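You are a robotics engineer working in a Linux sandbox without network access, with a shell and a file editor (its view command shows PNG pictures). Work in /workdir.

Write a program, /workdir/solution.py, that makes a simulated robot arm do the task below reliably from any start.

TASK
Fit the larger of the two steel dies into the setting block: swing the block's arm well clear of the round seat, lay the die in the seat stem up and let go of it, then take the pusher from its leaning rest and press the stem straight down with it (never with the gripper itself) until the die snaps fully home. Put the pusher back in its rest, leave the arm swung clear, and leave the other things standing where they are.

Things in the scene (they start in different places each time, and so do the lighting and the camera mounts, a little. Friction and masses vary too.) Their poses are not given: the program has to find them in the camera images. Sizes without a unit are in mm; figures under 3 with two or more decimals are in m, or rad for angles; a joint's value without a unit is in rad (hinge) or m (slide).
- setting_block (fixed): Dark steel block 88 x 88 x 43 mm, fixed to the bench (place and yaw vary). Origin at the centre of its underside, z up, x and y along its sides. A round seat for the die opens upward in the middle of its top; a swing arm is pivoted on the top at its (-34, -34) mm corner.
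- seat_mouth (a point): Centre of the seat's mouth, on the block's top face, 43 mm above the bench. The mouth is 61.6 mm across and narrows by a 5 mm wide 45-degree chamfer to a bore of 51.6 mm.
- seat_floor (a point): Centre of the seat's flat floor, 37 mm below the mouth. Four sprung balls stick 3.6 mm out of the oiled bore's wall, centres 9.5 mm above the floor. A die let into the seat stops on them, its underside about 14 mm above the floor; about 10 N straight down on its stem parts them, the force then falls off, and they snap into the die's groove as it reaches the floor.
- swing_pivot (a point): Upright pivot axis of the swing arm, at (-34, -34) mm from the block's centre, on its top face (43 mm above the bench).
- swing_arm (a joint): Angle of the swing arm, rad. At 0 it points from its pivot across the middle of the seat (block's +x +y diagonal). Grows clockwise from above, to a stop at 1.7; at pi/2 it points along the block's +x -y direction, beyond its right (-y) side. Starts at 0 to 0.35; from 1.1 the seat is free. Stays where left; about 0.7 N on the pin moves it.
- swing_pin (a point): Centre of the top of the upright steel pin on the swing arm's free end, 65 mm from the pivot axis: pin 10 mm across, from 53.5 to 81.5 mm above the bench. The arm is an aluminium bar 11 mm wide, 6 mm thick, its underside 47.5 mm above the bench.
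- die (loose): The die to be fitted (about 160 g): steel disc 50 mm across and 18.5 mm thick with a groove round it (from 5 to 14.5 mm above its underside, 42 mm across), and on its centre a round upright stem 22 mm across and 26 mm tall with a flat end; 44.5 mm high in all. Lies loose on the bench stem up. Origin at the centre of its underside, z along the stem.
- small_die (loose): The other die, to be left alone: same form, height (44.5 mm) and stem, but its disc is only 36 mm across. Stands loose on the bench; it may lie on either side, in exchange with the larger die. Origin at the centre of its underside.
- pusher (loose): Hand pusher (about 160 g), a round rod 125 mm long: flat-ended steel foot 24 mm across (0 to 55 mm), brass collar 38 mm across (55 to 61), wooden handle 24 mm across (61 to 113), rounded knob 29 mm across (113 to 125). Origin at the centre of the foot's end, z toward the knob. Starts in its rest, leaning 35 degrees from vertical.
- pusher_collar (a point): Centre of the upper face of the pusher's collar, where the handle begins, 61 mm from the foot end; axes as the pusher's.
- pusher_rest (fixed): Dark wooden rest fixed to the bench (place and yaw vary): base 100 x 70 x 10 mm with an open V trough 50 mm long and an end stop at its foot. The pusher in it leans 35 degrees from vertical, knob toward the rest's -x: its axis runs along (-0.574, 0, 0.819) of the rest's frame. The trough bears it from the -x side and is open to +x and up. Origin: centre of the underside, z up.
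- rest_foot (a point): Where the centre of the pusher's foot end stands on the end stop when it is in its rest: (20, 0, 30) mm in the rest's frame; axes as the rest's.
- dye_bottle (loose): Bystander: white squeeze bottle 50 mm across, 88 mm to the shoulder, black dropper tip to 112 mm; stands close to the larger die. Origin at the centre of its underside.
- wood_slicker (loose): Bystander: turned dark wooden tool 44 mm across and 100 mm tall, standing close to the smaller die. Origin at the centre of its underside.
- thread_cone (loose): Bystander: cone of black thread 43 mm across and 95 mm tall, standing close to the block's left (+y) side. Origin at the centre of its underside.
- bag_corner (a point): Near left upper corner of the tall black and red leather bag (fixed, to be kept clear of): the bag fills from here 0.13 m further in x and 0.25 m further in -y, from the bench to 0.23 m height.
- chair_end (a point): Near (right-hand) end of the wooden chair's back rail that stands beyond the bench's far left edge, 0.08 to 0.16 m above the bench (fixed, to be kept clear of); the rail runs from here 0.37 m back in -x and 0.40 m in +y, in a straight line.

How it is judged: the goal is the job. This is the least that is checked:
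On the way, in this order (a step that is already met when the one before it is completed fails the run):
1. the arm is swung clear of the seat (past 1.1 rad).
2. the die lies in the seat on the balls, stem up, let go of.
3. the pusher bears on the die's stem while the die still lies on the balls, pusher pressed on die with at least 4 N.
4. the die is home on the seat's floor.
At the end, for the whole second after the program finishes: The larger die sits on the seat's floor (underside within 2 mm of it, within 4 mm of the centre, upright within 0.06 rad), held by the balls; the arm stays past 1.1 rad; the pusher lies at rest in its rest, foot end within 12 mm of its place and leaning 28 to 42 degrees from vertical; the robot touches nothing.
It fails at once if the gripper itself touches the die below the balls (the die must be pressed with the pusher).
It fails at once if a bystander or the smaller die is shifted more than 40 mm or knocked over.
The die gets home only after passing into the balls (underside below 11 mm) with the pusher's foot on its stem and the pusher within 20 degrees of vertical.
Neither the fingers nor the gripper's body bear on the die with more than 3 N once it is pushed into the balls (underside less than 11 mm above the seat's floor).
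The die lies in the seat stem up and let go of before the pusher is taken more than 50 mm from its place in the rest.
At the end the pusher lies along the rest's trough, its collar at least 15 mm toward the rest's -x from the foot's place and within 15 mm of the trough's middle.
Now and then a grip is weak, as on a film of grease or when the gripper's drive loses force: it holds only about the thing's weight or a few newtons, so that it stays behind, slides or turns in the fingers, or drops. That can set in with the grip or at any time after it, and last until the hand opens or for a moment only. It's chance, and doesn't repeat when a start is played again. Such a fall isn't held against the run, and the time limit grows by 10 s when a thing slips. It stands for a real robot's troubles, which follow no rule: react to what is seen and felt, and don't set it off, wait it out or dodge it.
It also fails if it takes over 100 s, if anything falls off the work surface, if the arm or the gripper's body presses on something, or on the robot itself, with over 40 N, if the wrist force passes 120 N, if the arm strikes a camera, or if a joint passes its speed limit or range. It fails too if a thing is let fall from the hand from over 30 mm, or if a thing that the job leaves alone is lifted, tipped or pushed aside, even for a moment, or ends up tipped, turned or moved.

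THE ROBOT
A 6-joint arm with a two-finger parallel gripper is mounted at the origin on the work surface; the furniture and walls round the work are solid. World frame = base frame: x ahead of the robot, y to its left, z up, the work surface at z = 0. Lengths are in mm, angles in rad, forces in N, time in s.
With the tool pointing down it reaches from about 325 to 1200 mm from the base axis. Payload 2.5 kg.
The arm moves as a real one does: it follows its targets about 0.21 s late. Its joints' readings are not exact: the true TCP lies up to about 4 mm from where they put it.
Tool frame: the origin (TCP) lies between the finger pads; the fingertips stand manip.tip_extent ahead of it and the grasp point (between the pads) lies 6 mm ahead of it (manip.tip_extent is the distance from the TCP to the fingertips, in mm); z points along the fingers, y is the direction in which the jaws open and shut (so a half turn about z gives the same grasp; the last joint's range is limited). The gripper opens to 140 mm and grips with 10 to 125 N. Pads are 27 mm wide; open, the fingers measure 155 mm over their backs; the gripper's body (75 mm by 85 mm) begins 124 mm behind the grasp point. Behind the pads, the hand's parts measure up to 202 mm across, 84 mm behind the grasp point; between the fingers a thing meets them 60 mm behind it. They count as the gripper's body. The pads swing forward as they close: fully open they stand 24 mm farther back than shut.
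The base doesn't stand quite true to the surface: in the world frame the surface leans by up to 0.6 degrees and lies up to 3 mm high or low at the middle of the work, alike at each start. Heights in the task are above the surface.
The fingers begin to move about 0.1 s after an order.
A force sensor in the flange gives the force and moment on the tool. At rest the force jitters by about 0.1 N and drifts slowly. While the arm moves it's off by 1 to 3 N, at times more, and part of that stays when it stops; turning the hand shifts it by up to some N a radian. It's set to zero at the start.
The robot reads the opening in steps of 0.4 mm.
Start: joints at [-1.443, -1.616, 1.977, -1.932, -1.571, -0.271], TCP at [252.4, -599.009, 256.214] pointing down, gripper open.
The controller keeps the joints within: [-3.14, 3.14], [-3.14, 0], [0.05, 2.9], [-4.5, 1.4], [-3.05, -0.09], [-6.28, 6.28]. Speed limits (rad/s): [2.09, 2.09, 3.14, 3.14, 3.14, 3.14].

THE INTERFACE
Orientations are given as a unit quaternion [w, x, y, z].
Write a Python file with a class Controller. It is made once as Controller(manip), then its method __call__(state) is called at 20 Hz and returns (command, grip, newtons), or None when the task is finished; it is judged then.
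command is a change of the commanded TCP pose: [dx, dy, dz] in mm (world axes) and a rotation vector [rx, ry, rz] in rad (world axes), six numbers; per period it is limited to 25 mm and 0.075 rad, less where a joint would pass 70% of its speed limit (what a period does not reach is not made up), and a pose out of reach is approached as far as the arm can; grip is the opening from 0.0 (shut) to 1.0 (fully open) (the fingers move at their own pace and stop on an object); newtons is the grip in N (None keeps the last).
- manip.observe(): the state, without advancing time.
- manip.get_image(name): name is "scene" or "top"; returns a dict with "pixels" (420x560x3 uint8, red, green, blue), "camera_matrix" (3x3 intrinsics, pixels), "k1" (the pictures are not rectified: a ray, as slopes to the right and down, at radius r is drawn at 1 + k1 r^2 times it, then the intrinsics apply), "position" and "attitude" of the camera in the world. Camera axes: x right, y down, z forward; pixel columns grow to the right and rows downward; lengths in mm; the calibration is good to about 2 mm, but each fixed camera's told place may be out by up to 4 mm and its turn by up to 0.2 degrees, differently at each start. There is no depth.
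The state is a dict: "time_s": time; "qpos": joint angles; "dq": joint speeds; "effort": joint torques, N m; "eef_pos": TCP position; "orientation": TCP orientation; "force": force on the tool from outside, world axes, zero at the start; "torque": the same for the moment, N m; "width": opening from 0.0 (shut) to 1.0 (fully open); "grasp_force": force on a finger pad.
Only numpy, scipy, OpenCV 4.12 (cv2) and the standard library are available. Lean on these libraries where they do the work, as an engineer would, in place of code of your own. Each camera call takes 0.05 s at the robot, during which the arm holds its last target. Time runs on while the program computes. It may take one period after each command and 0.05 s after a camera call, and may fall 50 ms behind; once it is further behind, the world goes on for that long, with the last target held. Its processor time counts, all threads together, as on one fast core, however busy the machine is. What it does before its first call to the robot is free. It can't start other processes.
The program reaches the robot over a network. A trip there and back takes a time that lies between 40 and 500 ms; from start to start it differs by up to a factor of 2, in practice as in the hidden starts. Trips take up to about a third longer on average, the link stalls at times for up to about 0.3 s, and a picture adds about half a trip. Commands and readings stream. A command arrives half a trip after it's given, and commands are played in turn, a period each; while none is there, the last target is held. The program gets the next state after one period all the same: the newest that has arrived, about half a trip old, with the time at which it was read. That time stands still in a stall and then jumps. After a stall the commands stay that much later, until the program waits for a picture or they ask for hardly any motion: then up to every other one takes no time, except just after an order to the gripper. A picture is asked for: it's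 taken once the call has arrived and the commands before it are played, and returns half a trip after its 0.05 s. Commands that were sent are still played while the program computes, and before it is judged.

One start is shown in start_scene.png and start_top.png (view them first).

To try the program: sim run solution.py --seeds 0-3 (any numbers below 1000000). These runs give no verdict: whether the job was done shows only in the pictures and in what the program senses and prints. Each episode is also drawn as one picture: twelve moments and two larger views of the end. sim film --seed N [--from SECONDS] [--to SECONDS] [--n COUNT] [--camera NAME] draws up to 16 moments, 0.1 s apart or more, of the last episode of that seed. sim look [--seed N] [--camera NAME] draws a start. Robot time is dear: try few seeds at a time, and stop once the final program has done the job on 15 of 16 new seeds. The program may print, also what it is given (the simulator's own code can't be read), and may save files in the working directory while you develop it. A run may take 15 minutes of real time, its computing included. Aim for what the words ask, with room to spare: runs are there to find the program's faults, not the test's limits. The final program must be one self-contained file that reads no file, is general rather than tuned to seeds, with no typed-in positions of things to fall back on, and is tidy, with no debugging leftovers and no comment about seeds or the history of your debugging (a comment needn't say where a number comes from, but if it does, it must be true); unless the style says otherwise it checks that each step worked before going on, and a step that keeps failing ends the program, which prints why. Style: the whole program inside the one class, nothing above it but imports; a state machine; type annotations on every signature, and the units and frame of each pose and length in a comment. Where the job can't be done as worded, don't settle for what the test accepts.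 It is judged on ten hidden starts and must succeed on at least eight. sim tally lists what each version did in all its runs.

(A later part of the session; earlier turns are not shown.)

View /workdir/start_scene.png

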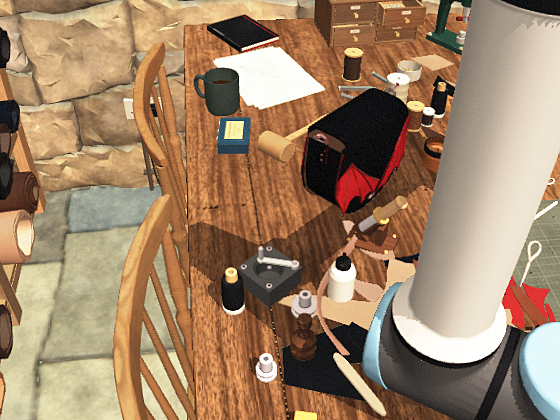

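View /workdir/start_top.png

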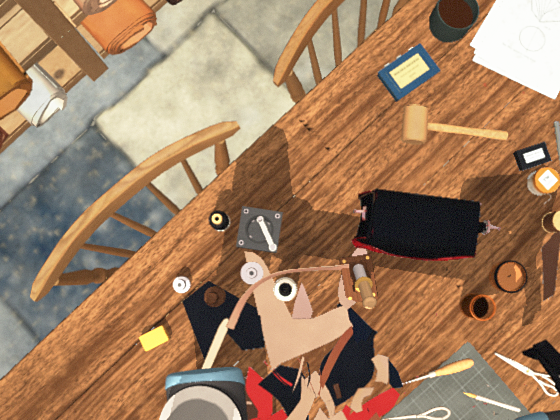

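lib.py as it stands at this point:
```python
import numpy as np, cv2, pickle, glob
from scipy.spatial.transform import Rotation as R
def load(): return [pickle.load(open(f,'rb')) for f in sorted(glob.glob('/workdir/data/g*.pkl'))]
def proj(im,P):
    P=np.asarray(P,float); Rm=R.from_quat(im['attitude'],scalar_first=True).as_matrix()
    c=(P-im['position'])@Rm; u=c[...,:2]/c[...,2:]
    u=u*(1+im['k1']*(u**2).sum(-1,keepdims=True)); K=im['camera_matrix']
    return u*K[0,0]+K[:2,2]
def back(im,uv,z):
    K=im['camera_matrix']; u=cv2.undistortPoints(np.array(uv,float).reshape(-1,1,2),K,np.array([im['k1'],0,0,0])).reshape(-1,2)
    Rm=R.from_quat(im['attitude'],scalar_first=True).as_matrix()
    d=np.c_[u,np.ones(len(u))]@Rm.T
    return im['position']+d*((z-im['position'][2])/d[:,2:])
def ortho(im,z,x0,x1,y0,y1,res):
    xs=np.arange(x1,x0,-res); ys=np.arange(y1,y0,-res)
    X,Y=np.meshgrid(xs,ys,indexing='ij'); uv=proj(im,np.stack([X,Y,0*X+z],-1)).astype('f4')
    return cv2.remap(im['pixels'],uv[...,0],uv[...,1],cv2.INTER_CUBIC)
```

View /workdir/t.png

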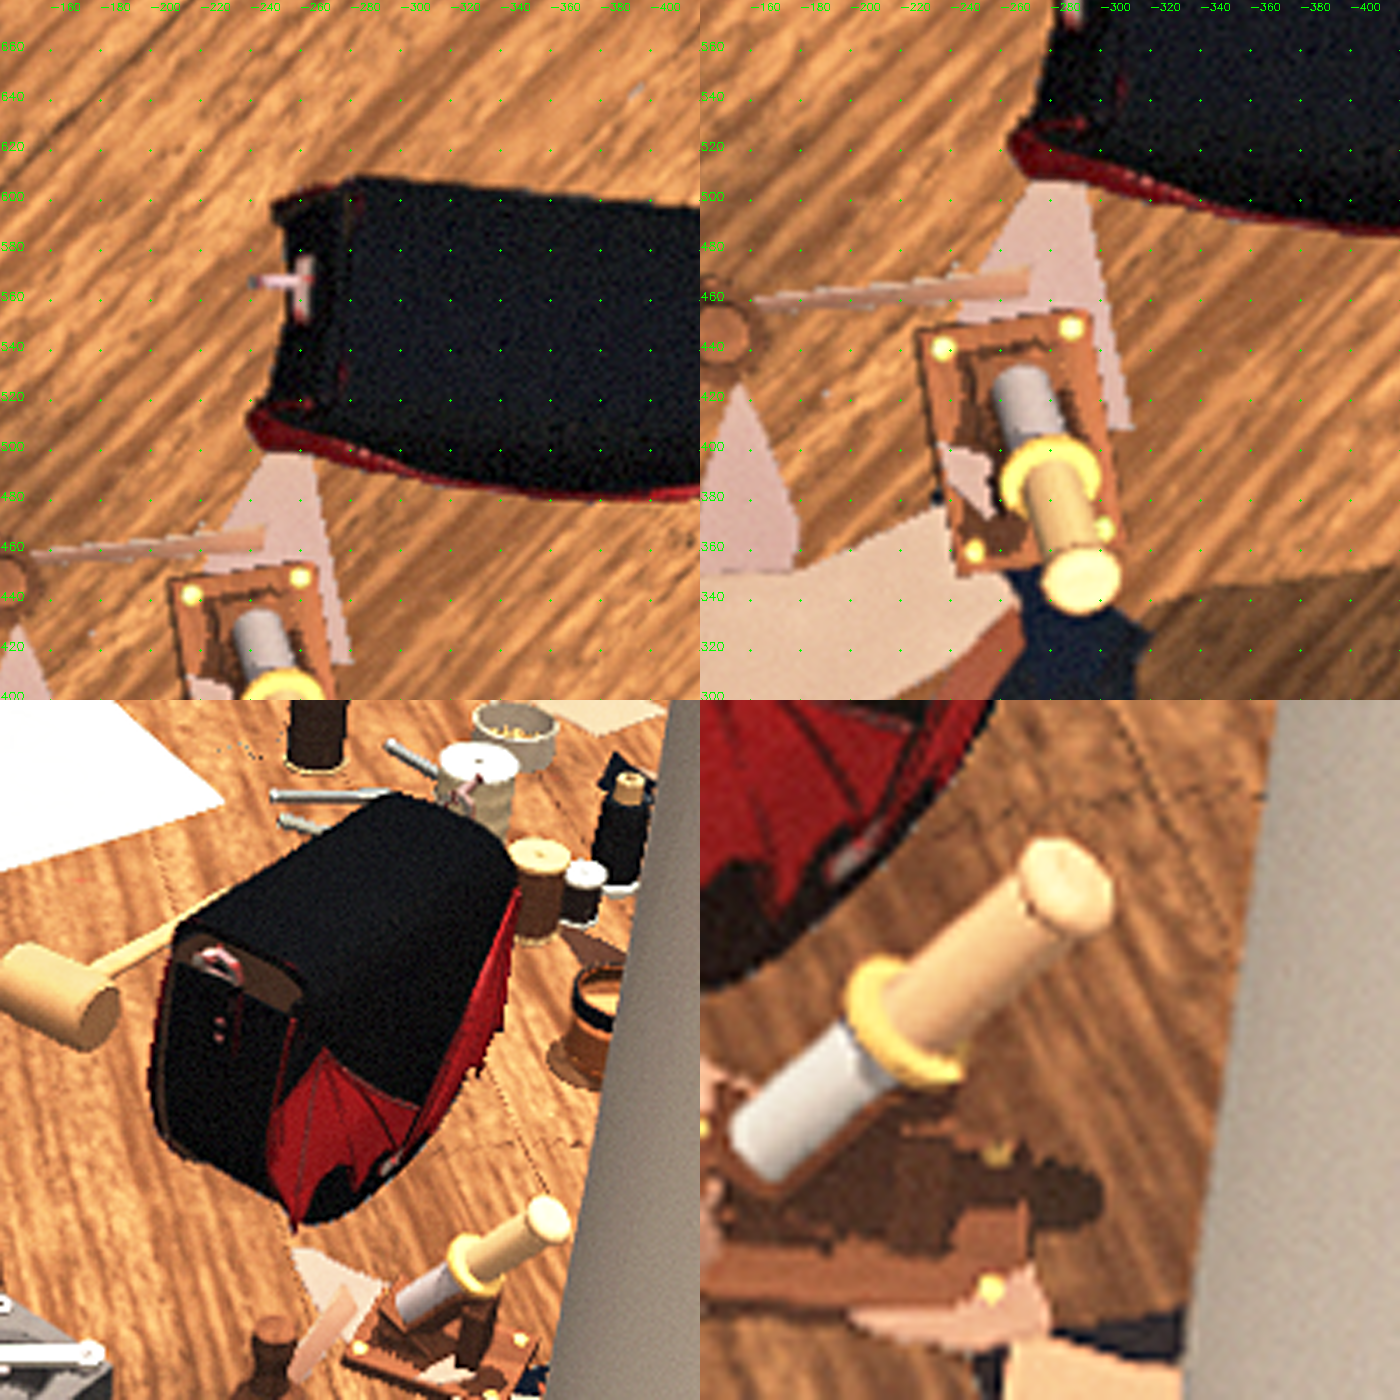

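```bash
cd /workdir; cat > vis.py <<'E'
from typing import Callable

import cv2
import numpy as np
from scipy import ndimage, optimize
from scipy.spatial.transform import Rotation


class Controller:
    #<VISION
    # ------------------------------------------------------------------ camera geometry

    def _photo(self, name: str) -> dict:
        """A picture with its calibration (seen frame) and the colour maps used below."""
        view = dict(self.manip.get_image(name))
        view["position"] = np.array(view["position"], float)  # mm, seen frame
        if name == "scene":
            view["position"] += self.scene_shift
        view["axes"] = Rotation.from_quat(view["attitude"], scalar_first=True).as_matrix()
        view["rgb"] = rgb = cv2.GaussianBlur(view["pixels"].astype(np.float32) / 255, (0, 0), 0.6)
        red, green, blue = cv2.split(rgb)
        high = cv2.max(cv2.max(red, green), blue)
        view["white"] = low = cv2.min(cv2.min(red, green), blue)
        view["steel"] = np.clip((low / (high + 0.05) - 0.5) / 0.25, 0, 1)
        view["brass"] = np.clip((2 * green - red - blue) / (high + 0.2) / 0.25, 0, 1)
        return view

    @staticmethod
    def _sample(view: dict, layer: str, points: np.ndarray) -> np.ndarray:
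        """A colour map's values at points (..., 3), mm, seen frame."""
        rays = (points - view["position"]) @ view["axes"]
        slopes = rays[..., :2] / rays[..., 2:]
        slopes *= 1 + view["k1"] * np.sum(slopes ** 2, axis=-1, keepdims=True)
        matrix = np.asarray(view["camera_matrix"])
        pixels = (slopes * np.diag(matrix)[:2] + matrix[:2, 2]).astype(np.float32)
        values = cv2.remap(view[layer], pixels.reshape(-1, points.shape[-2], 2), None,
                           cv2.INTER_LINEAR)
        return values.reshape(points.shape[:-1] + view[layer].shape[2:])

    def _contrast(self, view: dict, points: np.ndarray, normals: np.ndarray) -> np.ndarray:
        """Mean colour step, 0 to 1, across an outline: points (..., n, 3), mm, seen frame."""
        step = (self._sample(view, "rgb", points - 1.5 * normals)
                - self._sample(view, "rgb", points + 1.5 * normals))
        return np.tanh(2 * np.linalg.norm(step, axis=-1)).mean(axis=-1)

    @staticmethod
    def _grid(centre: np.ndarray, reach: float, height: float) -> np.ndarray:
        """Level 2 mm grid (n, n, 3) within reach (mm) of centre, at height; mm, seen frame."""
        steps = np.arange(-reach, reach + 1, 2.0)
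        x, y = np.meshgrid(centre[0] + steps, centre[1] + steps)
        return np.dstack([x, y, np.full_like(x, height)])

    @staticmethod
    def _peaks(score: np.ndarray, count: int) -> tuple[np.ndarray, np.ndarray]:
        """Rows and columns of the highest local maxima of a map."""
        rows, columns = np.nonzero((score == ndimage.maximum_filter(score, 5)) & (score > 0))
        best = np.argsort(-score[rows, columns])[:count]
        return rows[best], columns[best]

    @staticmethod
    def _climb(score: Callable, start: np.ndarray, steps: list[float]) -> tuple[np.ndarray, float]:
        """The nearest maximum of score, and its value."""
        fit = optimize.minimize(
            lambda x: -float(score(start + x * steps)), np.zeros(len(steps)), method="Nelder-Mead",
            options={"initial_simplex": np.eye(len(steps) + 1, len(steps), -1), "xatol": 0.03})
        return start + fit.x * steps, -fit.fun

    @staticmethod
    def _heading(angle: float | np.ndarray) -> np.ndarray:
        """Level unit vectors (..., 3) at angles (rad, anticlockwise from world x)."""
        return np.stack([np.cos(angle), np.sin(angle), np.zeros_like(angle)], axis=-1)

    # ------------------------------------------------------------------ finding things

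    def _find_block(self, top: dict) -> tuple[np.ndarray, float]:
        """The seat's mouth (mm, seen frame) and the block's yaw (rad)."""
        grid = self._grid(top["position"], 400, self.BLOCK_TOP)
        plan = np.dstack([self._sample(top, "white", grid), 0.3 * self._sample(top, "steel", grid)])
        pattern = np.full((61, 61, 2), (0.25, 0.0), np.float32)
        pattern[8:53, 8:53] = 0.5, 0.3
        for corner in ((13, 13), (13, 47), (47, 13), (47, 47)):
            cv2.circle(pattern, corner, 3, (1.0, 0.3), -1)
        matches = []
        for degrees in range(0, 90, 6):
            turned = cv2.warpAffine(pattern, cv2.getRotationMatrix2D((30, 30), -degrees, 1),
                                    (61, 61), borderMode=cv2.BORDER_REPLICATE)
            _, value, _, (column, row) = cv2.minMaxLoc(
                cv2.matchTemplate(plan, turned, cv2.TM_CCOEFF_NORMED))
            matches.append((value, *grid[row + 30, column + 30, :2], np.radians(degrees)))
        value, *pose = max(matches)
        self.dbg = value
        if value < 0.5:
            raise RuntimeError("the setting block is not to be seen")
        pose, _ = self._climb(lambda p: self._block_score(top, np.r_[p[:2], self.BLOCK_TOP], p[2]),
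                              np.array(pose), [1.5, 1.5, 0.04])
        mouth = np.r_[pose[:2], self.BLOCK_TOP]
        yaws = pose[2] + np.pi / 2 * np.arange(-2, 2)
        return mouth, max(yaws, key=lambda yaw: self._find_arm(top, mouth, yaw)[1])

    def _block_score(self, view: dict, mouth: np.ndarray, yaw: float) -> float:
        """How well the block's outline and bright corner studs fit; mouth in mm, seen frame."""
        normals = self._heading(yaw + np.pi / 2 * np.arange(4))
        along = np.roll(normals, 1, axis=0)
        outline = mouth + 44 * normals + np.linspace(-38, 38, 12)[:, None, None] * along
        ring = 3.5 * self._heading(np.arange(8) * np.pi / 4)
        studs = mouth + self.UP + 34 * (normals + along) + ring[:, None]
        return (self._contrast(view, outline, normals).mean()
                + 2 * self._sample(view, "white", studs).mean())

    def _on_arm(self, mouth: np.ndarray, yaw: float, angle: float | np.ndarray,
                radius: float | np.ndarray) -> np.ndarray:
        """Points at radius (mm) along the top of the swing arm at angle (rad); mm, seen frame."""
        pivot = mouth - np.hypot(34, 34) * self._heading(yaw + np.pi / 4)
        return (pivot + (self.ARM_TOP - self.BLOCK_TOP) * self.UP
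                + radius * self._heading(yaw + np.pi / 4 - angle))

    def _find_arm(self, top: dict, mouth: np.ndarray, yaw: float) -> tuple[float, float]:
        """The swing arm's angle (rad) and how much brighter it is than its surroundings."""
        angles = np.arange(-0.1, 1.8, 0.02)
        bar = self._on_arm(mouth, yaw, angles[:, None], np.linspace(14, 62, 16)[:, None])
        side = self._heading(yaw - np.pi / 4 - angles)[:, None]
        left, *middle, right = (self._sample(top, "white", bar + k * side) for k in (-9, -3, 3, 9))
        score = (np.mean(middle, axis=0) - np.maximum(left, right)).mean(axis=1)
        return angles[score.argmax()], score.max()

    def _find_disc(self, top: dict, radius: float, height: float, dark_centre: bool = False,
                   reach: float = 330) -> np.ndarray | None:
        """Centre (mm, seen frame) of a white disc of radius at height, within reach of the seat."""
        grid = self._grid(self.mouth, reach + 40, height)
        distance = 2 * np.hypot(*np.mgrid[-17:18, -17:18])
        face = (distance < radius) & (distance > (15 if dark_centre else -1))
        rows, columns = self._peaks(cv2.matchTemplate(
            self._sample(top, "white", grid), face.astype(np.float32), cv2.TM_CCOEFF_NORMED), 12)
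        spokes = self._heading(np.arange(36) * np.pi / 18)
        found = []
        for start in grid[rows + 17, columns + 17]:
            inside, outside = (self._sample(top, "white", start + (radius + k) * spokes)
                               for k in (-4, 5))
            core = np.median(self._sample(top, "white", start + 7 * spokes)) / (inside.mean() + 1e-3)
            rim = np.quantile(inside - outside, 0.25)
            if rim > 0.08 and np.median(inside) > 0.45 and (core < 0.5) == dark_centre:
                found.append((rim, *start[:2]))
        self.dbg = sorted(found)
        if not found:
            return None
        centre, _ = self._climb(
            lambda p: self._disc_score(top, np.r_[p, height], radius), np.array(max(found)[1:]), [1, 1])
        return np.r_[centre, height]

    def _disc_score(self, view: dict, centre: np.ndarray, radius: float) -> float:
        """Fall in whiteness across the rim of a level disc; mm, seen frame."""
        spokes = self._heading(np.arange(48) * np.pi / 24)
        return np.mean(self._sample(view, "white", centre + (radius - 1.5) * spokes)
                       - self._sample(view, "white", centre + (radius + 1.5) * spokes))

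    def _pusher_score(self, view: dict, foot: np.ndarray, axis: np.ndarray) -> np.ndarray:
        """How well pushers fit the picture: feet (..., 3), mm, and unit axes; seen frame."""
        foot, axis = foot[..., None, :], axis[..., None, :]
        side = np.cross(axis, foot + 60 * axis - view["position"])
        side /= np.linalg.norm(side, axis=-1, keepdims=True)
        near = np.cross(axis, side)
        facing = np.sum(axis * (view["position"] - foot), axis=-1, keepdims=True) > 0
        far = np.where(facing, -near, near)  # across the rod, drawn toward the knob
        # Outline: (mm along the rod, radius in mm, rad round it from `side` toward `far`).
        half = np.linspace(0.15, np.pi - 0.15, 7)
        outline = np.array(
            [(s, 12, turn) for s in (6, 14, 22, 30, 38, 76, 84, 92, 100) for turn in (0, np.pi)]
            + [(0, 12, -turn) for turn in half[1:-1]] + [(55, 19, -turn) for turn in half]
            + [(58, 19, turn) for turn in (0, 0.4, np.pi - 0.4, np.pi)]
            + [(119.5, 14.5, turn) for turn in half])
        s, radius, turn = outline.T[:, :, None]
        normals = np.cos(turn) * side + np.sin(turn) * far
        sense = np.where(radius == 14.5, 1, -1) * np.abs(np.sin(turn))
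        edges = self._contrast(view, foot + s * axis + radius * normals,
                               np.cos(turn) * side + 0.7 * (np.sin(turn) * far + sense * axis))
        across = np.array([-7, 0, 7] * 3)[:, None] * side
        shank = foot + np.repeat([8, 18, 28], 3)[:, None] * axis + across
        handle = foot + np.repeat([80, 95, 110], 3)[:, None] * axis + across
        turn = np.linspace(0, np.pi, 7)[:, None]
        collar = foot + 59 * axis + 15.5 * (np.cos(turn) * side - np.sin(turn) * far)
        lit = np.minimum(self._sample(view, "white", shank) / 0.3, 1)
        steel = (lit * self._sample(view, "steel", shank)).mean(axis=-1)
        wood = 1 - self._sample(view, "steel", handle).mean(axis=-1)
        brass = self._sample(view, "brass", collar).mean(axis=-1)
        return edges + 0.5 * np.sqrt(steel * brass * wood)

    def _pusher_axis(self, yaw: float | np.ndarray, lean: float) -> np.ndarray:
        """Unit axes (..., 3), foot to knob, leaning by lean toward the -x of yaw (rad)."""
        return np.cos(lean) * self.UP - np.sin(lean) * self._heading(yaw)

    def _find_pusher(self, top: dict, height: float, lean: float) -> tuple[np.ndarray, float, float]:
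        """Foot (mm, seen frame), yaw (rad) and fit of a pusher with that foot height and lean."""
        grid = self._grid(self.mouth, 380, height + 58 * np.cos(lean))
        brass = cv2.GaussianBlur(self._sample(top, "brass", grid), (0, 0), 5)
        steel = cv2.dilate(cv2.blur(self._sample(top, "steel", grid), (7, 7)), np.ones((35, 35)))
        collars = grid[self._peaks(brass * steel, 12)]
        collars = collars[:, None] + self._grid(np.zeros(2), 12, 0)[::2, ::2].reshape(-1, 3)
        yaws = np.radians(np.arange(-180, 180, 12))
        axes = self._pusher_axis(yaws, lean)
        feet = collars.reshape(-1, 1, 3) - 58 * axes
        score = self._pusher_score(top, feet, np.broadcast_to(axes, feet.shape))
        fits = []
        for place, turn in zip(*np.unravel_index(np.argsort(-score, axis=None)[:4], score.shape)):
            fits.append(self._climb(
                lambda p: self._pusher_score(top, np.r_[p[:2], height], self._pusher_axis(p[2], lean)),
                np.r_[feet[place, turn, :2], yaws[turn]], [2, 2, 0.06]))
        pose, value = max(fits, key=lambda fit: fit[1])
        return np.r_[pose[:2], height], pose[2], value
    #VISION>
    UP=np.array([0,0,1.]); BLOCK_TOP=43.; ARM_TOP=53.5; scene_shift=np.zeros(3)
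E
cat > tv.py <<'E'
import time,sys
from lib import *
from vis import Controller
cv2.setNumThreads(1)
np.set_printoptions(precision=2,suppress=True,linewidth=200)
class M:
    def __init__(s,d): s.d=d
    def get_image(s,n): return s.d[n]
def draw(o,im,P,k,off,col=(0,255,0)):
    for u in proj(im,P).reshape(-1,2): cv2.circle(o,tuple(np.round((u-off+.5)*k-.5).astype(int)),1,col,-1)
def circ(c,r,a=np.array([0,0,1.]),n=20):
    e=np.cross(a,[0.1,1,0]);e/=np.linalg.norm(e);f=np.cross(a,e);t=np.linspace(0,6.28,n)[:,None]
    return c+r*(np.cos(t)*e+np.sin(t)*f)
if __name__=='__main__':
  T=[]
  for d in load():
    c=Controller(); c.manip=M(d); t=[time.process_time()]
    top=c._photo('top'); c.mouth,yaw=c._find_block(top); v=c.dbg; t+=[time.process_time()]
    a=c._find_arm(top,c.mouth,yaw)
    die=c._find_disc(top,25,18.5); dd=[round(float(x[0]),2) for x in c.dbg]
    sm=c._find_disc(top,18,18.5); ds=[round(float(x[0]),2) for x in c.dbg]
    b=c._find_disc(top,25,75,True); db=[round(float(x[0]),2) for x in c.dbg]; t+=[time.process_time()]
    f,py,pv=c._find_pusher(top,30,.611); t+=[time.process_time()]
    print(c.mouth[:2],'%.2f %.2f arm %.2f %.2f'%(yaw,v,*a),die[:2],dd,ds,b[:2],db,f[:2],'%.2f %.2f'%(py,pv),np.diff(t))
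    k=3.2;off=np.array([150,170]);o=cv2.resize(top['pixels'][170:330,150:420,::-1],None,fx=k,fy=k,interpolation=cv2.INTER_CUBIC)
    ax=c._pusher_axis(py,.611)
    for P in (circ(c.mouth,30.8),circ(die,25),circ(sm,18),circ(b,25),c._on_arm(c.mouth,yaw,a[0],np.array([[0],[30],[65]])),circ(f,12,ax),circ(f+61*ax,19,ax),circ(f+119*ax,14.5,ax),c.mouth+48.08*c._heading(yaw+np.pi/4+np.arange(4)*np.pi/2)): draw(o,top,P,k,off,(255,0,0))
    T.append(o)
  cv2.imwrite('t.png',np.vstack([np.hstack(T[i:i+2]) for i in (0,2,4,10)]))
E
OMP_NUM_THREADS=1 python3 tv.py
```

View /workdir/t.png

```text
[558.25 -58.8 ] 0.22 0.86 arm 0.12 0.50 [418.57 -49.83] [0.4] [0.12, 0.13, 0.19, 0.22, 0.59] [ 420.38 -131.86] [0.56] [607.32 135.02] 1.15 0.49 [2.64 0.63 4.41]
[ 570.96 -110.85] -0.24 0.86 arm 0.26 0.39 [468.08 110.73] [0.08, 0.68] [0.09, 0.11, 0.11, 0.22, 0.4] [476.9   23.35] [0.59] [ 463.97 -256.99] 0.46 1.13 [1.16 0.09 0.99]
[ 549.13 -107.84] -0.20 0.84 arm 0.20 0.44 [443.23 -64.97] [0.43] [0.09, 0.09, 0.11, 0.2, 0.21, 0.53] [ 421.58 -140.96] [0.37] [610.79 131.43] 1.15 0.57 [1.12 0.1  0.83]
[ 534.99 -117.14] 0.05 0.84 arm 0.02 0.40 [435.66  99.75] [0.69] [0.09, 0.12, 0.16, 0.22, 0.38] [461.6   26.41] [0.58] [ 911.72 -418.53] -1.07 0.55 [1.08 0.08 1.22]
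[577.43 -73.42] -0.11 0.87 arm 0.02 0.41 [432.86  99.88] [0.09, 0.09, 0.65] [0.33, 0.38] [399.33  27.88] [0.69] [ 424.29 -267.04] 0.13 1.01 [1.09 0.07 0.79]
[582.08 -92.99] -0.21 0.87 arm 0.20 0.35 [429.12 120.62] [0.08, 0.62] [0.1, 0.23, 0.38] [473.16  48.84] [0.55] [ 433.52 -260.22] 0.26 1.03 [1.24 0.1  2.04]
[ 563.42 -107.78] -0.06 0.87 arm 0.36 0.42 [424.38 -99.48] [0.08, 0.39] [0.11, 0.15, 0.24, 0.6] [ 447.57 -172.7 ] [0.53] [ 419.21 -267.1 ] 0.37 1.04 [1.02 0.08 0.61]
[569.49 -67.07] -0.14 0.86 arm 0.10 0.37 [436.01 -81.79] [0.38] [0.09, 0.15, 0.23, 0.63] [ 464.93 -155.8 ] [0.6] [ 437.99 -261.77] 0.39 1.06 [1.04 0.09 1.98]
[548.59 -61.42] 0.14 0.86 arm 0.28 0.38 [432.5  101.29] [0.08, 0.66] [0.08, 0.09, 0.22, 0.31, 0.35] [400.93  22.73] [0.66] [ 430.55 -289.44] 0.36 1.00 [1.12 0.08 1.5 ]
[ 587.63 -108.34] 0.14 0.85 arm 0.26 0.52 [439.07 -69.28] [0.38] [0.16, 0.22, 0.26, 0.6] [ 406.53 -140.1 ] [0.32] [ 454.47 -282.13] 0.18 1.04 [1.12 0.08 0.69]
[ 587.69 -113.67] -0.18 0.86 arm 0.18 0.50 [418.84 115.77] [0.67] [0.26, 0.42] [419.56  37.73] [0.53] [ 911.76 -412.75] -1.05 0.54 [1.1  0.08 1.98]
[531.93 -96.4 ] -0.23 0.83 arm 0.04 0.46 [459.92  81.92] [0.69] [0.16, 0.21, 0.38] [493.34   9.97] [0.47] [602.02 130.51] -2.56 0.55 [0.93 0.07 0.56]
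```

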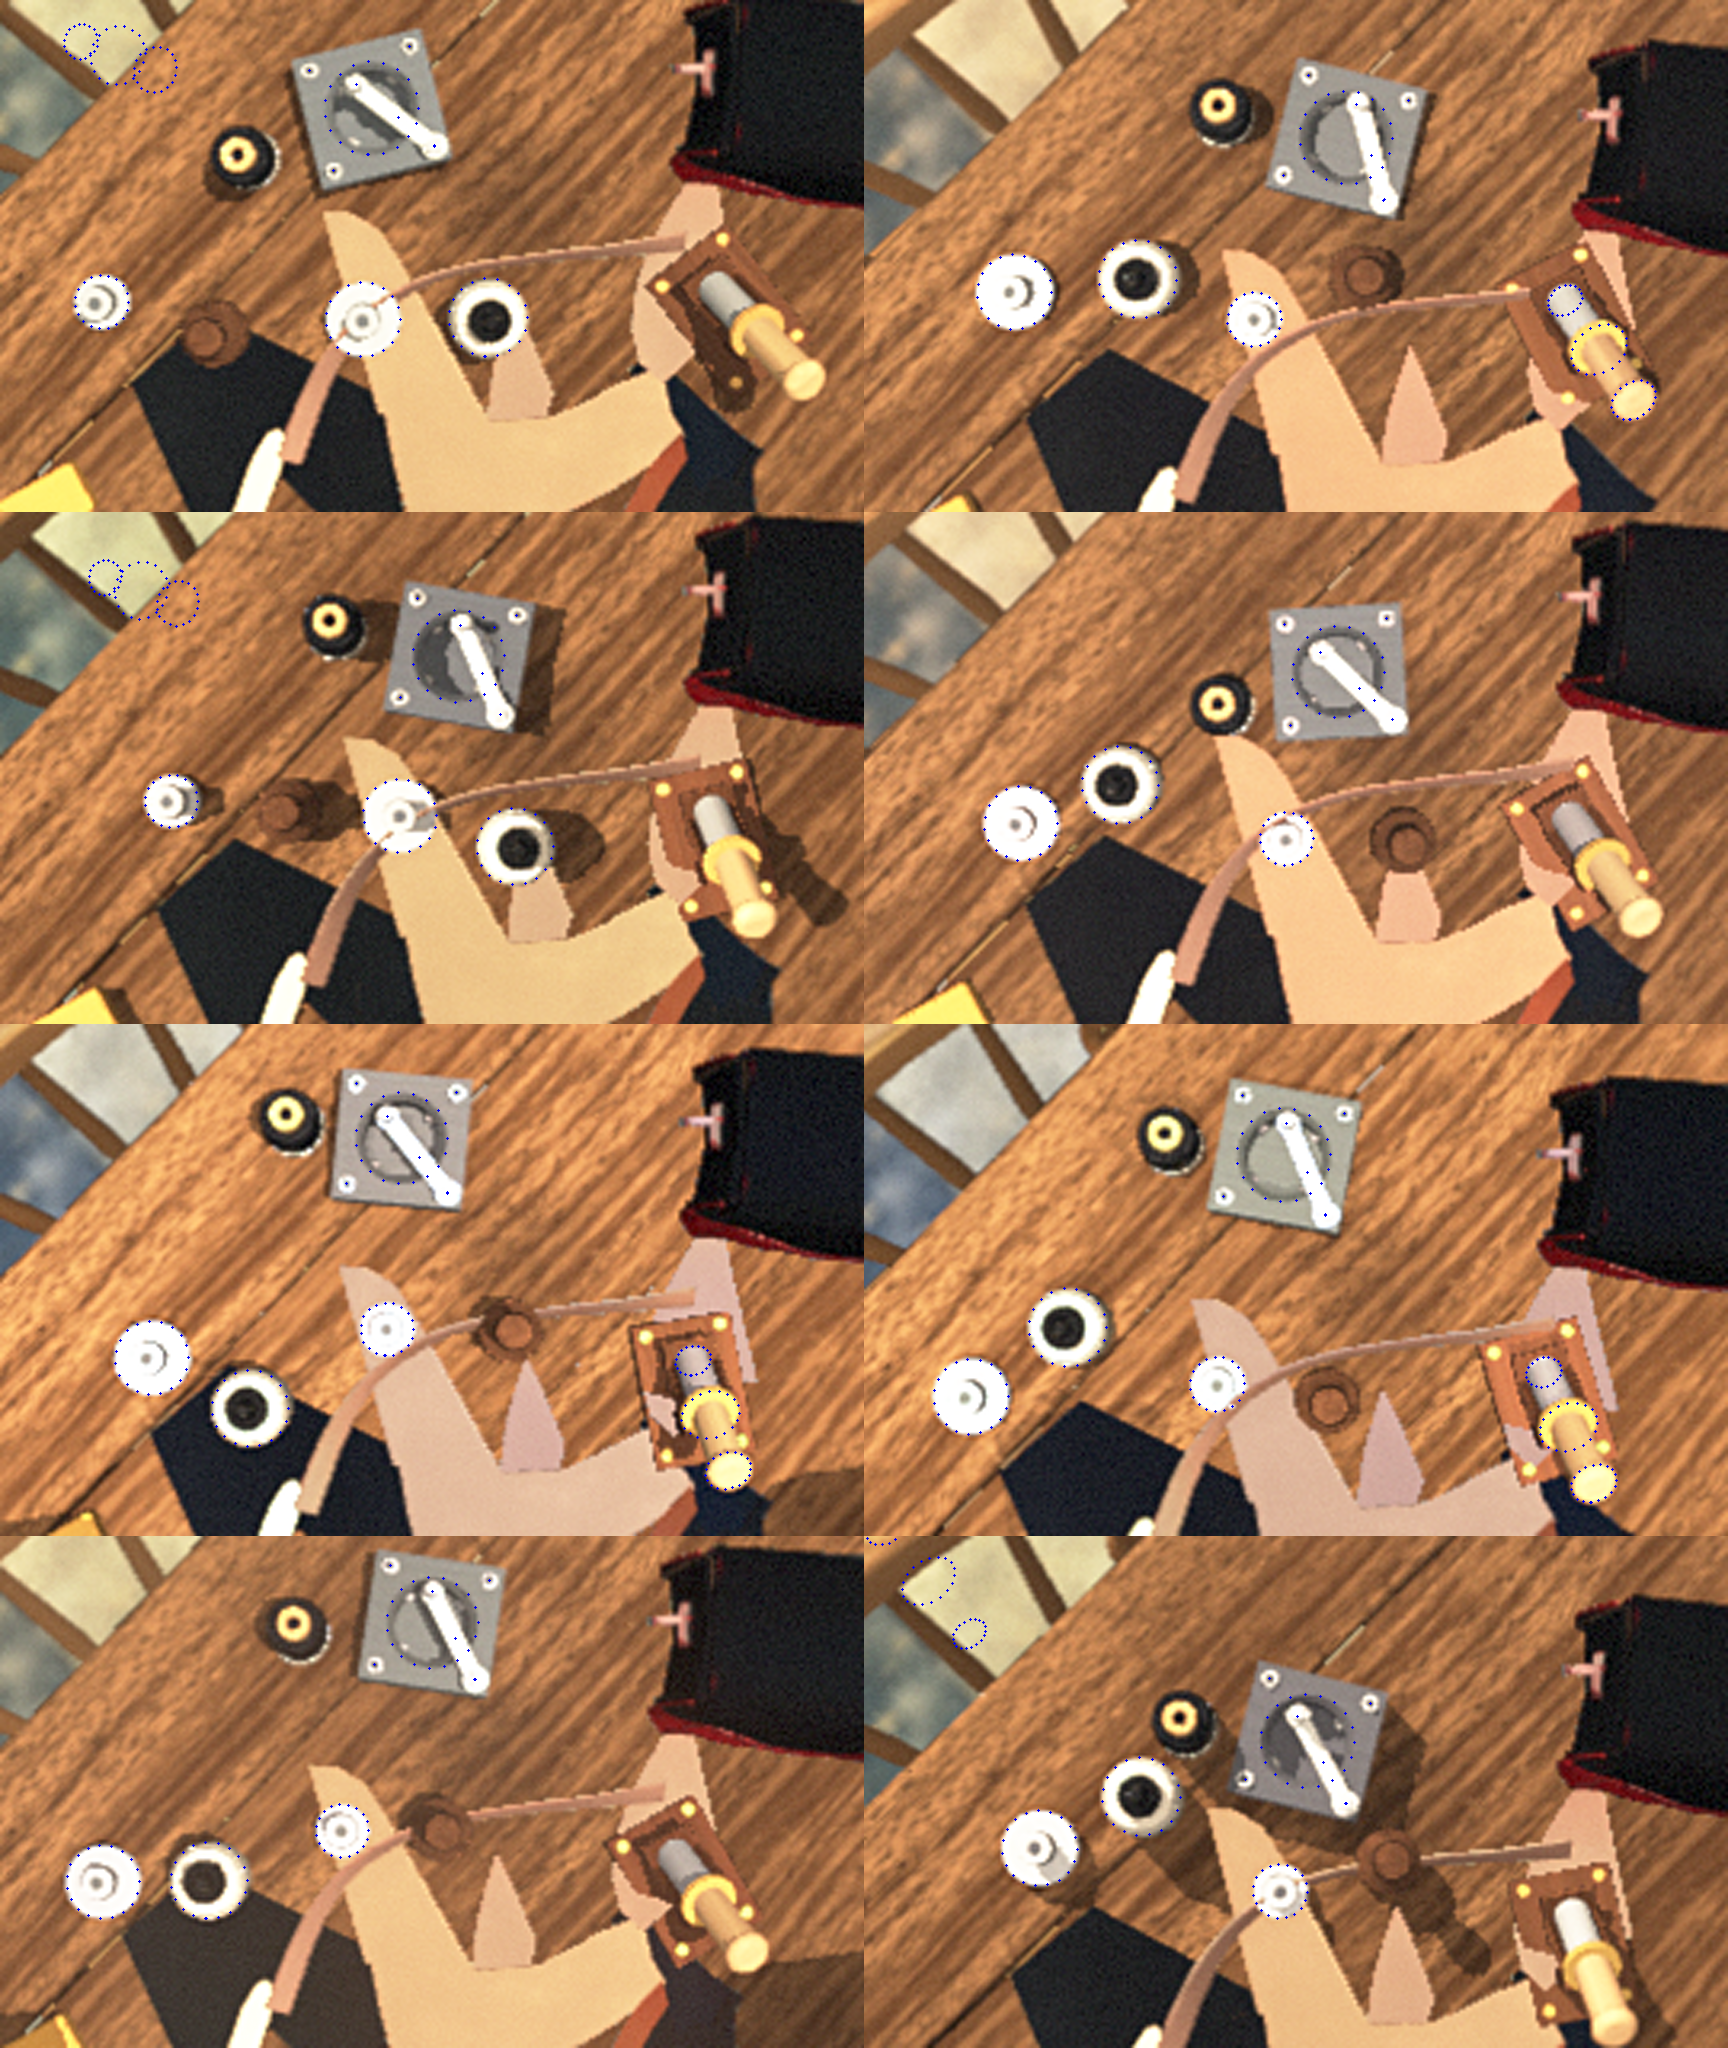

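```bash
cd /workdir; python3 - <<'E'
s=open('vis.py').read()
s=s.replace('''np.clip((2 * green - red - blue) / (high + 0.2) / 0.25, 0, 1)''','''np.clip(((green - blue) * green / (high + 0.05) ** 2 - 0.22) / 0.12, 0, 1)''')
s=s.replace('''        plan = np.dstack([self._sample(top, "white", grid), 0.3 * self._sample(top, "steel", grid)])
        pattern = np.full((61, 61, 2), (0.25, 0.0), np.float32)
        pattern[8:53, 8:53] = 0.5, 0.3
''','''        plan = self._sample(top, "white", grid) + 0.2 * self._sample(top, "steel", grid)
        pattern = np.full((61, 61), 0.25, np.float32)
        pattern[8:53, 8:53] = 0.7
''').replace("(1.0, 0.3), -1","1.2, -1").replace("rim > 0.08","rim > 0.15").replace("range(0, 90, 6)","range(0, 90, 9)")
a=s.index('        brass = cv2.GaussianBlur(self._sample(top, "brass"'); b=s.index("        fits = []")
s=s[:a]+'''        brass = cv2.GaussianBlur(self._sample(top, "brass", grid), (0, 0), 5)
        steel = cv2.dilate(cv2.blur(self._sample(top, "steel", grid), (7, 7)), np.ones((35, 35)))
        collars = grid[self._peaks(brass * steel, 10)]
        collars = collars[:, None] + self._grid(np.zeros(2), 12, 0)[::2, ::2].reshape(-1, 3)
        yaws = np.radians(np.arange(-180, 180, 10))
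        axes = self._pusher_axis(yaws, lean)
        feet = collars.reshape(-1, 1, 3) - 58 * axes
        feet, axes, yaws = feet.reshape(-1, 3), np.tile(axes, (len(feet), 1)), np.tile(yaws, len(feet))
        likely = np.argsort(-self._pusher_colours(top, feet, axes))[:600]
        score = self._pusher_score(top, feet[likely], axes[likely])
        fits = [self._climb(
            lambda p: self._pusher_score(top, np.r_[p[:2], height], self._pusher_axis(p[2], lean)),
            np.r_[feet[i, :2], yaws[i]], [2, 2, 0.06]) for i in likely[np.argsort(-score)[:3]]]
'''+s[s.index("        pose, value = max(fits"):]
a=s.index("    def _pusher_score"); b=s.index("    def _pusher_axis")
s=s[:a]+'''    @staticmethod
    def _across(view: dict, foot: np.ndarray, axis: np.ndarray) -> tuple[np.ndarray, np.ndarray]:
        """Unit vectors across a rod (foot in mm, seen frame): to its side, and drawn knobward."""
        sight = view["position"] - foot - 60 * axis
        side = np.cross(sight, axis)
        side /= np.linalg.norm(side, axis=-1, keepdims=True)
        return side, np.cross(side, axis) * np.sign(np.sum(axis * sight, axis=-1, keepdims=True))

    def _pusher_colours(self, view: dict, foot: np.ndarray, axis: np.ndarray) -> np.ndarray:
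        """How well steel, brass and wood lie where pushers would show them; mm, seen frame."""
        foot, axis = foot[..., None, :], axis[..., None, :]
        side, knobward = self._across(view, foot, axis)
        shank = foot + np.c_[[6, 16, 16, 26]] * axis + np.c_[[0, -6, 6, 0]] * side
        handle = foot + np.c_[[85, 105]] * axis
        turn = np.linspace(0, np.pi, 5)[:, None]
        collar = foot + 59 * axis + 15.5 * (np.cos(turn) * side - np.sin(turn) * knobward)
        lit = np.minimum(self._sample(view, "white", shank) / 0.3, 1)
        steel = (lit * self._sample(view, "steel", shank)).mean(axis=-1)
        wood = 1 - self._sample(view, "steel", handle).mean(axis=-1)
        return np.sqrt(steel * wood * self._sample(view, "brass", collar).mean(axis=-1))

    def _pusher_score(self, view: dict, foot: np.ndarray, axis: np.ndarray) -> np.ndarray:
        """How well pushers fit by outline and colour: feet (..., 3), mm, seen frame; unit axes."""
        colours = self._pusher_colours(view, foot, axis)
        foot, axis = foot[..., None, :], axis[..., None, :]
        side, knobward = self._across(view, foot, axis)
        s, radius, turn = self.PUSHER_OUTLINE.T[:, :, None]
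        radial = np.cos(turn) * side + np.sin(turn) * knobward
        normals = np.cos(turn) * side + 0.7 * np.sin(turn) * (knobward + axis)
        return self._contrast(view, foot + s * axis + radius * radial, normals) + 0.4 * colours

'''+s[b:]
s+='''    PUSHER_OUTLINE = np.array(
        [(s, 12, turn) for s in (6, 14, 22, 30, 38, 76, 84, 92, 100) for turn in (0, np.pi)]
        + [(0, 12, turn) for turn in np.linspace(-0.6, -2.54, 5)]
        + [(55, 19, turn) for turn in np.linspace(-0.15, -2.99, 7)]
        + [(58, 19, turn) for turn in (0, 0.4, 2.74, np.pi)]
        + [(119.5, 14.5, turn) for turn in np.linspace(0.15, 2.99, 7)])
'''
open('vis.py','w').write(s)
E
OMP_NUM_THREADS=1 python3 tv.py
```

View /workdir/t.png

```text
[558.18 -58.79] 0.22 0.87 arm 0.12 0.50 [418.62 -49.72] [0.4] [0.19, 0.22, 0.59] [ 420.19 -131.74] [0.55] [ 434.86 -285.03] 0.63 0.96 [0.5  0.1  0.54]
[ 570.97 -110.85] -0.24 0.87 arm 0.26 0.39 [468.08 110.78] [0.68] [0.22, 0.4] [476.84  23.34] [0.59] [ 464.15 -256.78] 0.47 1.04 [0.25 0.13 0.33]
[ 549.2  -107.87] -0.20 0.87 arm 0.20 0.45 [443.1  -64.97] [0.43] [0.21, 0.21, 0.52] [ 421.57 -140.96] [0.37] [ 440.43 -274.75] 0.21 1.01 [0.18 0.12 0.34]
[ 535.   -117.12] 0.05 0.88 arm 0.02 0.40 [435.8   99.81] [0.69] [0.16, 0.22, 0.38] [461.6   26.41] [0.54] [ 435.58 -271.18] 0.50 0.93 [0.25 0.12 0.37]
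[577.45 -73.5 ] -0.11 0.89 arm 0.02 0.41 [432.86 100.16] [0.65] [0.33, 0.38] [399.33  27.99] [0.69] [ 424.46 -267.03] 0.13 0.95 [0.14 0.12 0.28]
[582.06 -93.02] -0.22 0.89 arm 0.20 0.35 [429.06 120.65] [0.62] [0.22, 0.38] [473.18  49.03] [0.56] [ 434.07 -260.11] 0.25 0.95 [0.13 0.09 0.32]
[ 563.41 -107.72] -0.06 0.89 arm 0.36 0.42 [424.25 -99.47] [0.39] [0.24, 0.61] [ 447.44 -172.78] [0.54] [ 419.7  -266.99] 0.37 0.95 [0.12 0.09 0.23]
[569.56 -67.03] -0.14 0.91 arm 0.10 0.37 [436.14 -81.88] [0.38] [0.23, 0.63] [ 464.92 -155.81] [0.6] [ 438.47 -261.82] 0.39 0.99 [0.11 0.08 0.31]
[548.67 -61.57] 0.14 0.91 arm 0.28 0.38 [432.43 101.29] [0.66] [0.3, 0.35] [400.9   22.82] [0.65] [ 431.62 -288.74] 0.36 0.90 [0.23 0.08 0.25]
[ 587.58 -108.38] 0.14 0.90 arm 0.26 0.52 [438.86 -69.14] [0.38] [0.16, 0.22, 0.26, 0.6] [ 406.48 -140.03] [0.32] [ 454.73 -281.95] 0.19 0.95 [0.1  0.08 0.24]
[ 587.73 -113.69] -0.18 0.90 arm 0.18 0.50 [418.84 115.91] [0.67] [0.26, 0.42] [419.52  37.67] [0.52] [ 426.1  -273.72] 0.48 1.01 [0.14 0.08 0.22]
[532.   -96.39] -0.23 0.84 arm 0.04 0.46 [460.05  81.96] [0.68] [0.15, 0.2, 0.38] [493.34  10.03] [0.47] [ 420.29 -271.25] 0.22 0.90 [0.09 0.07 0.23]
```

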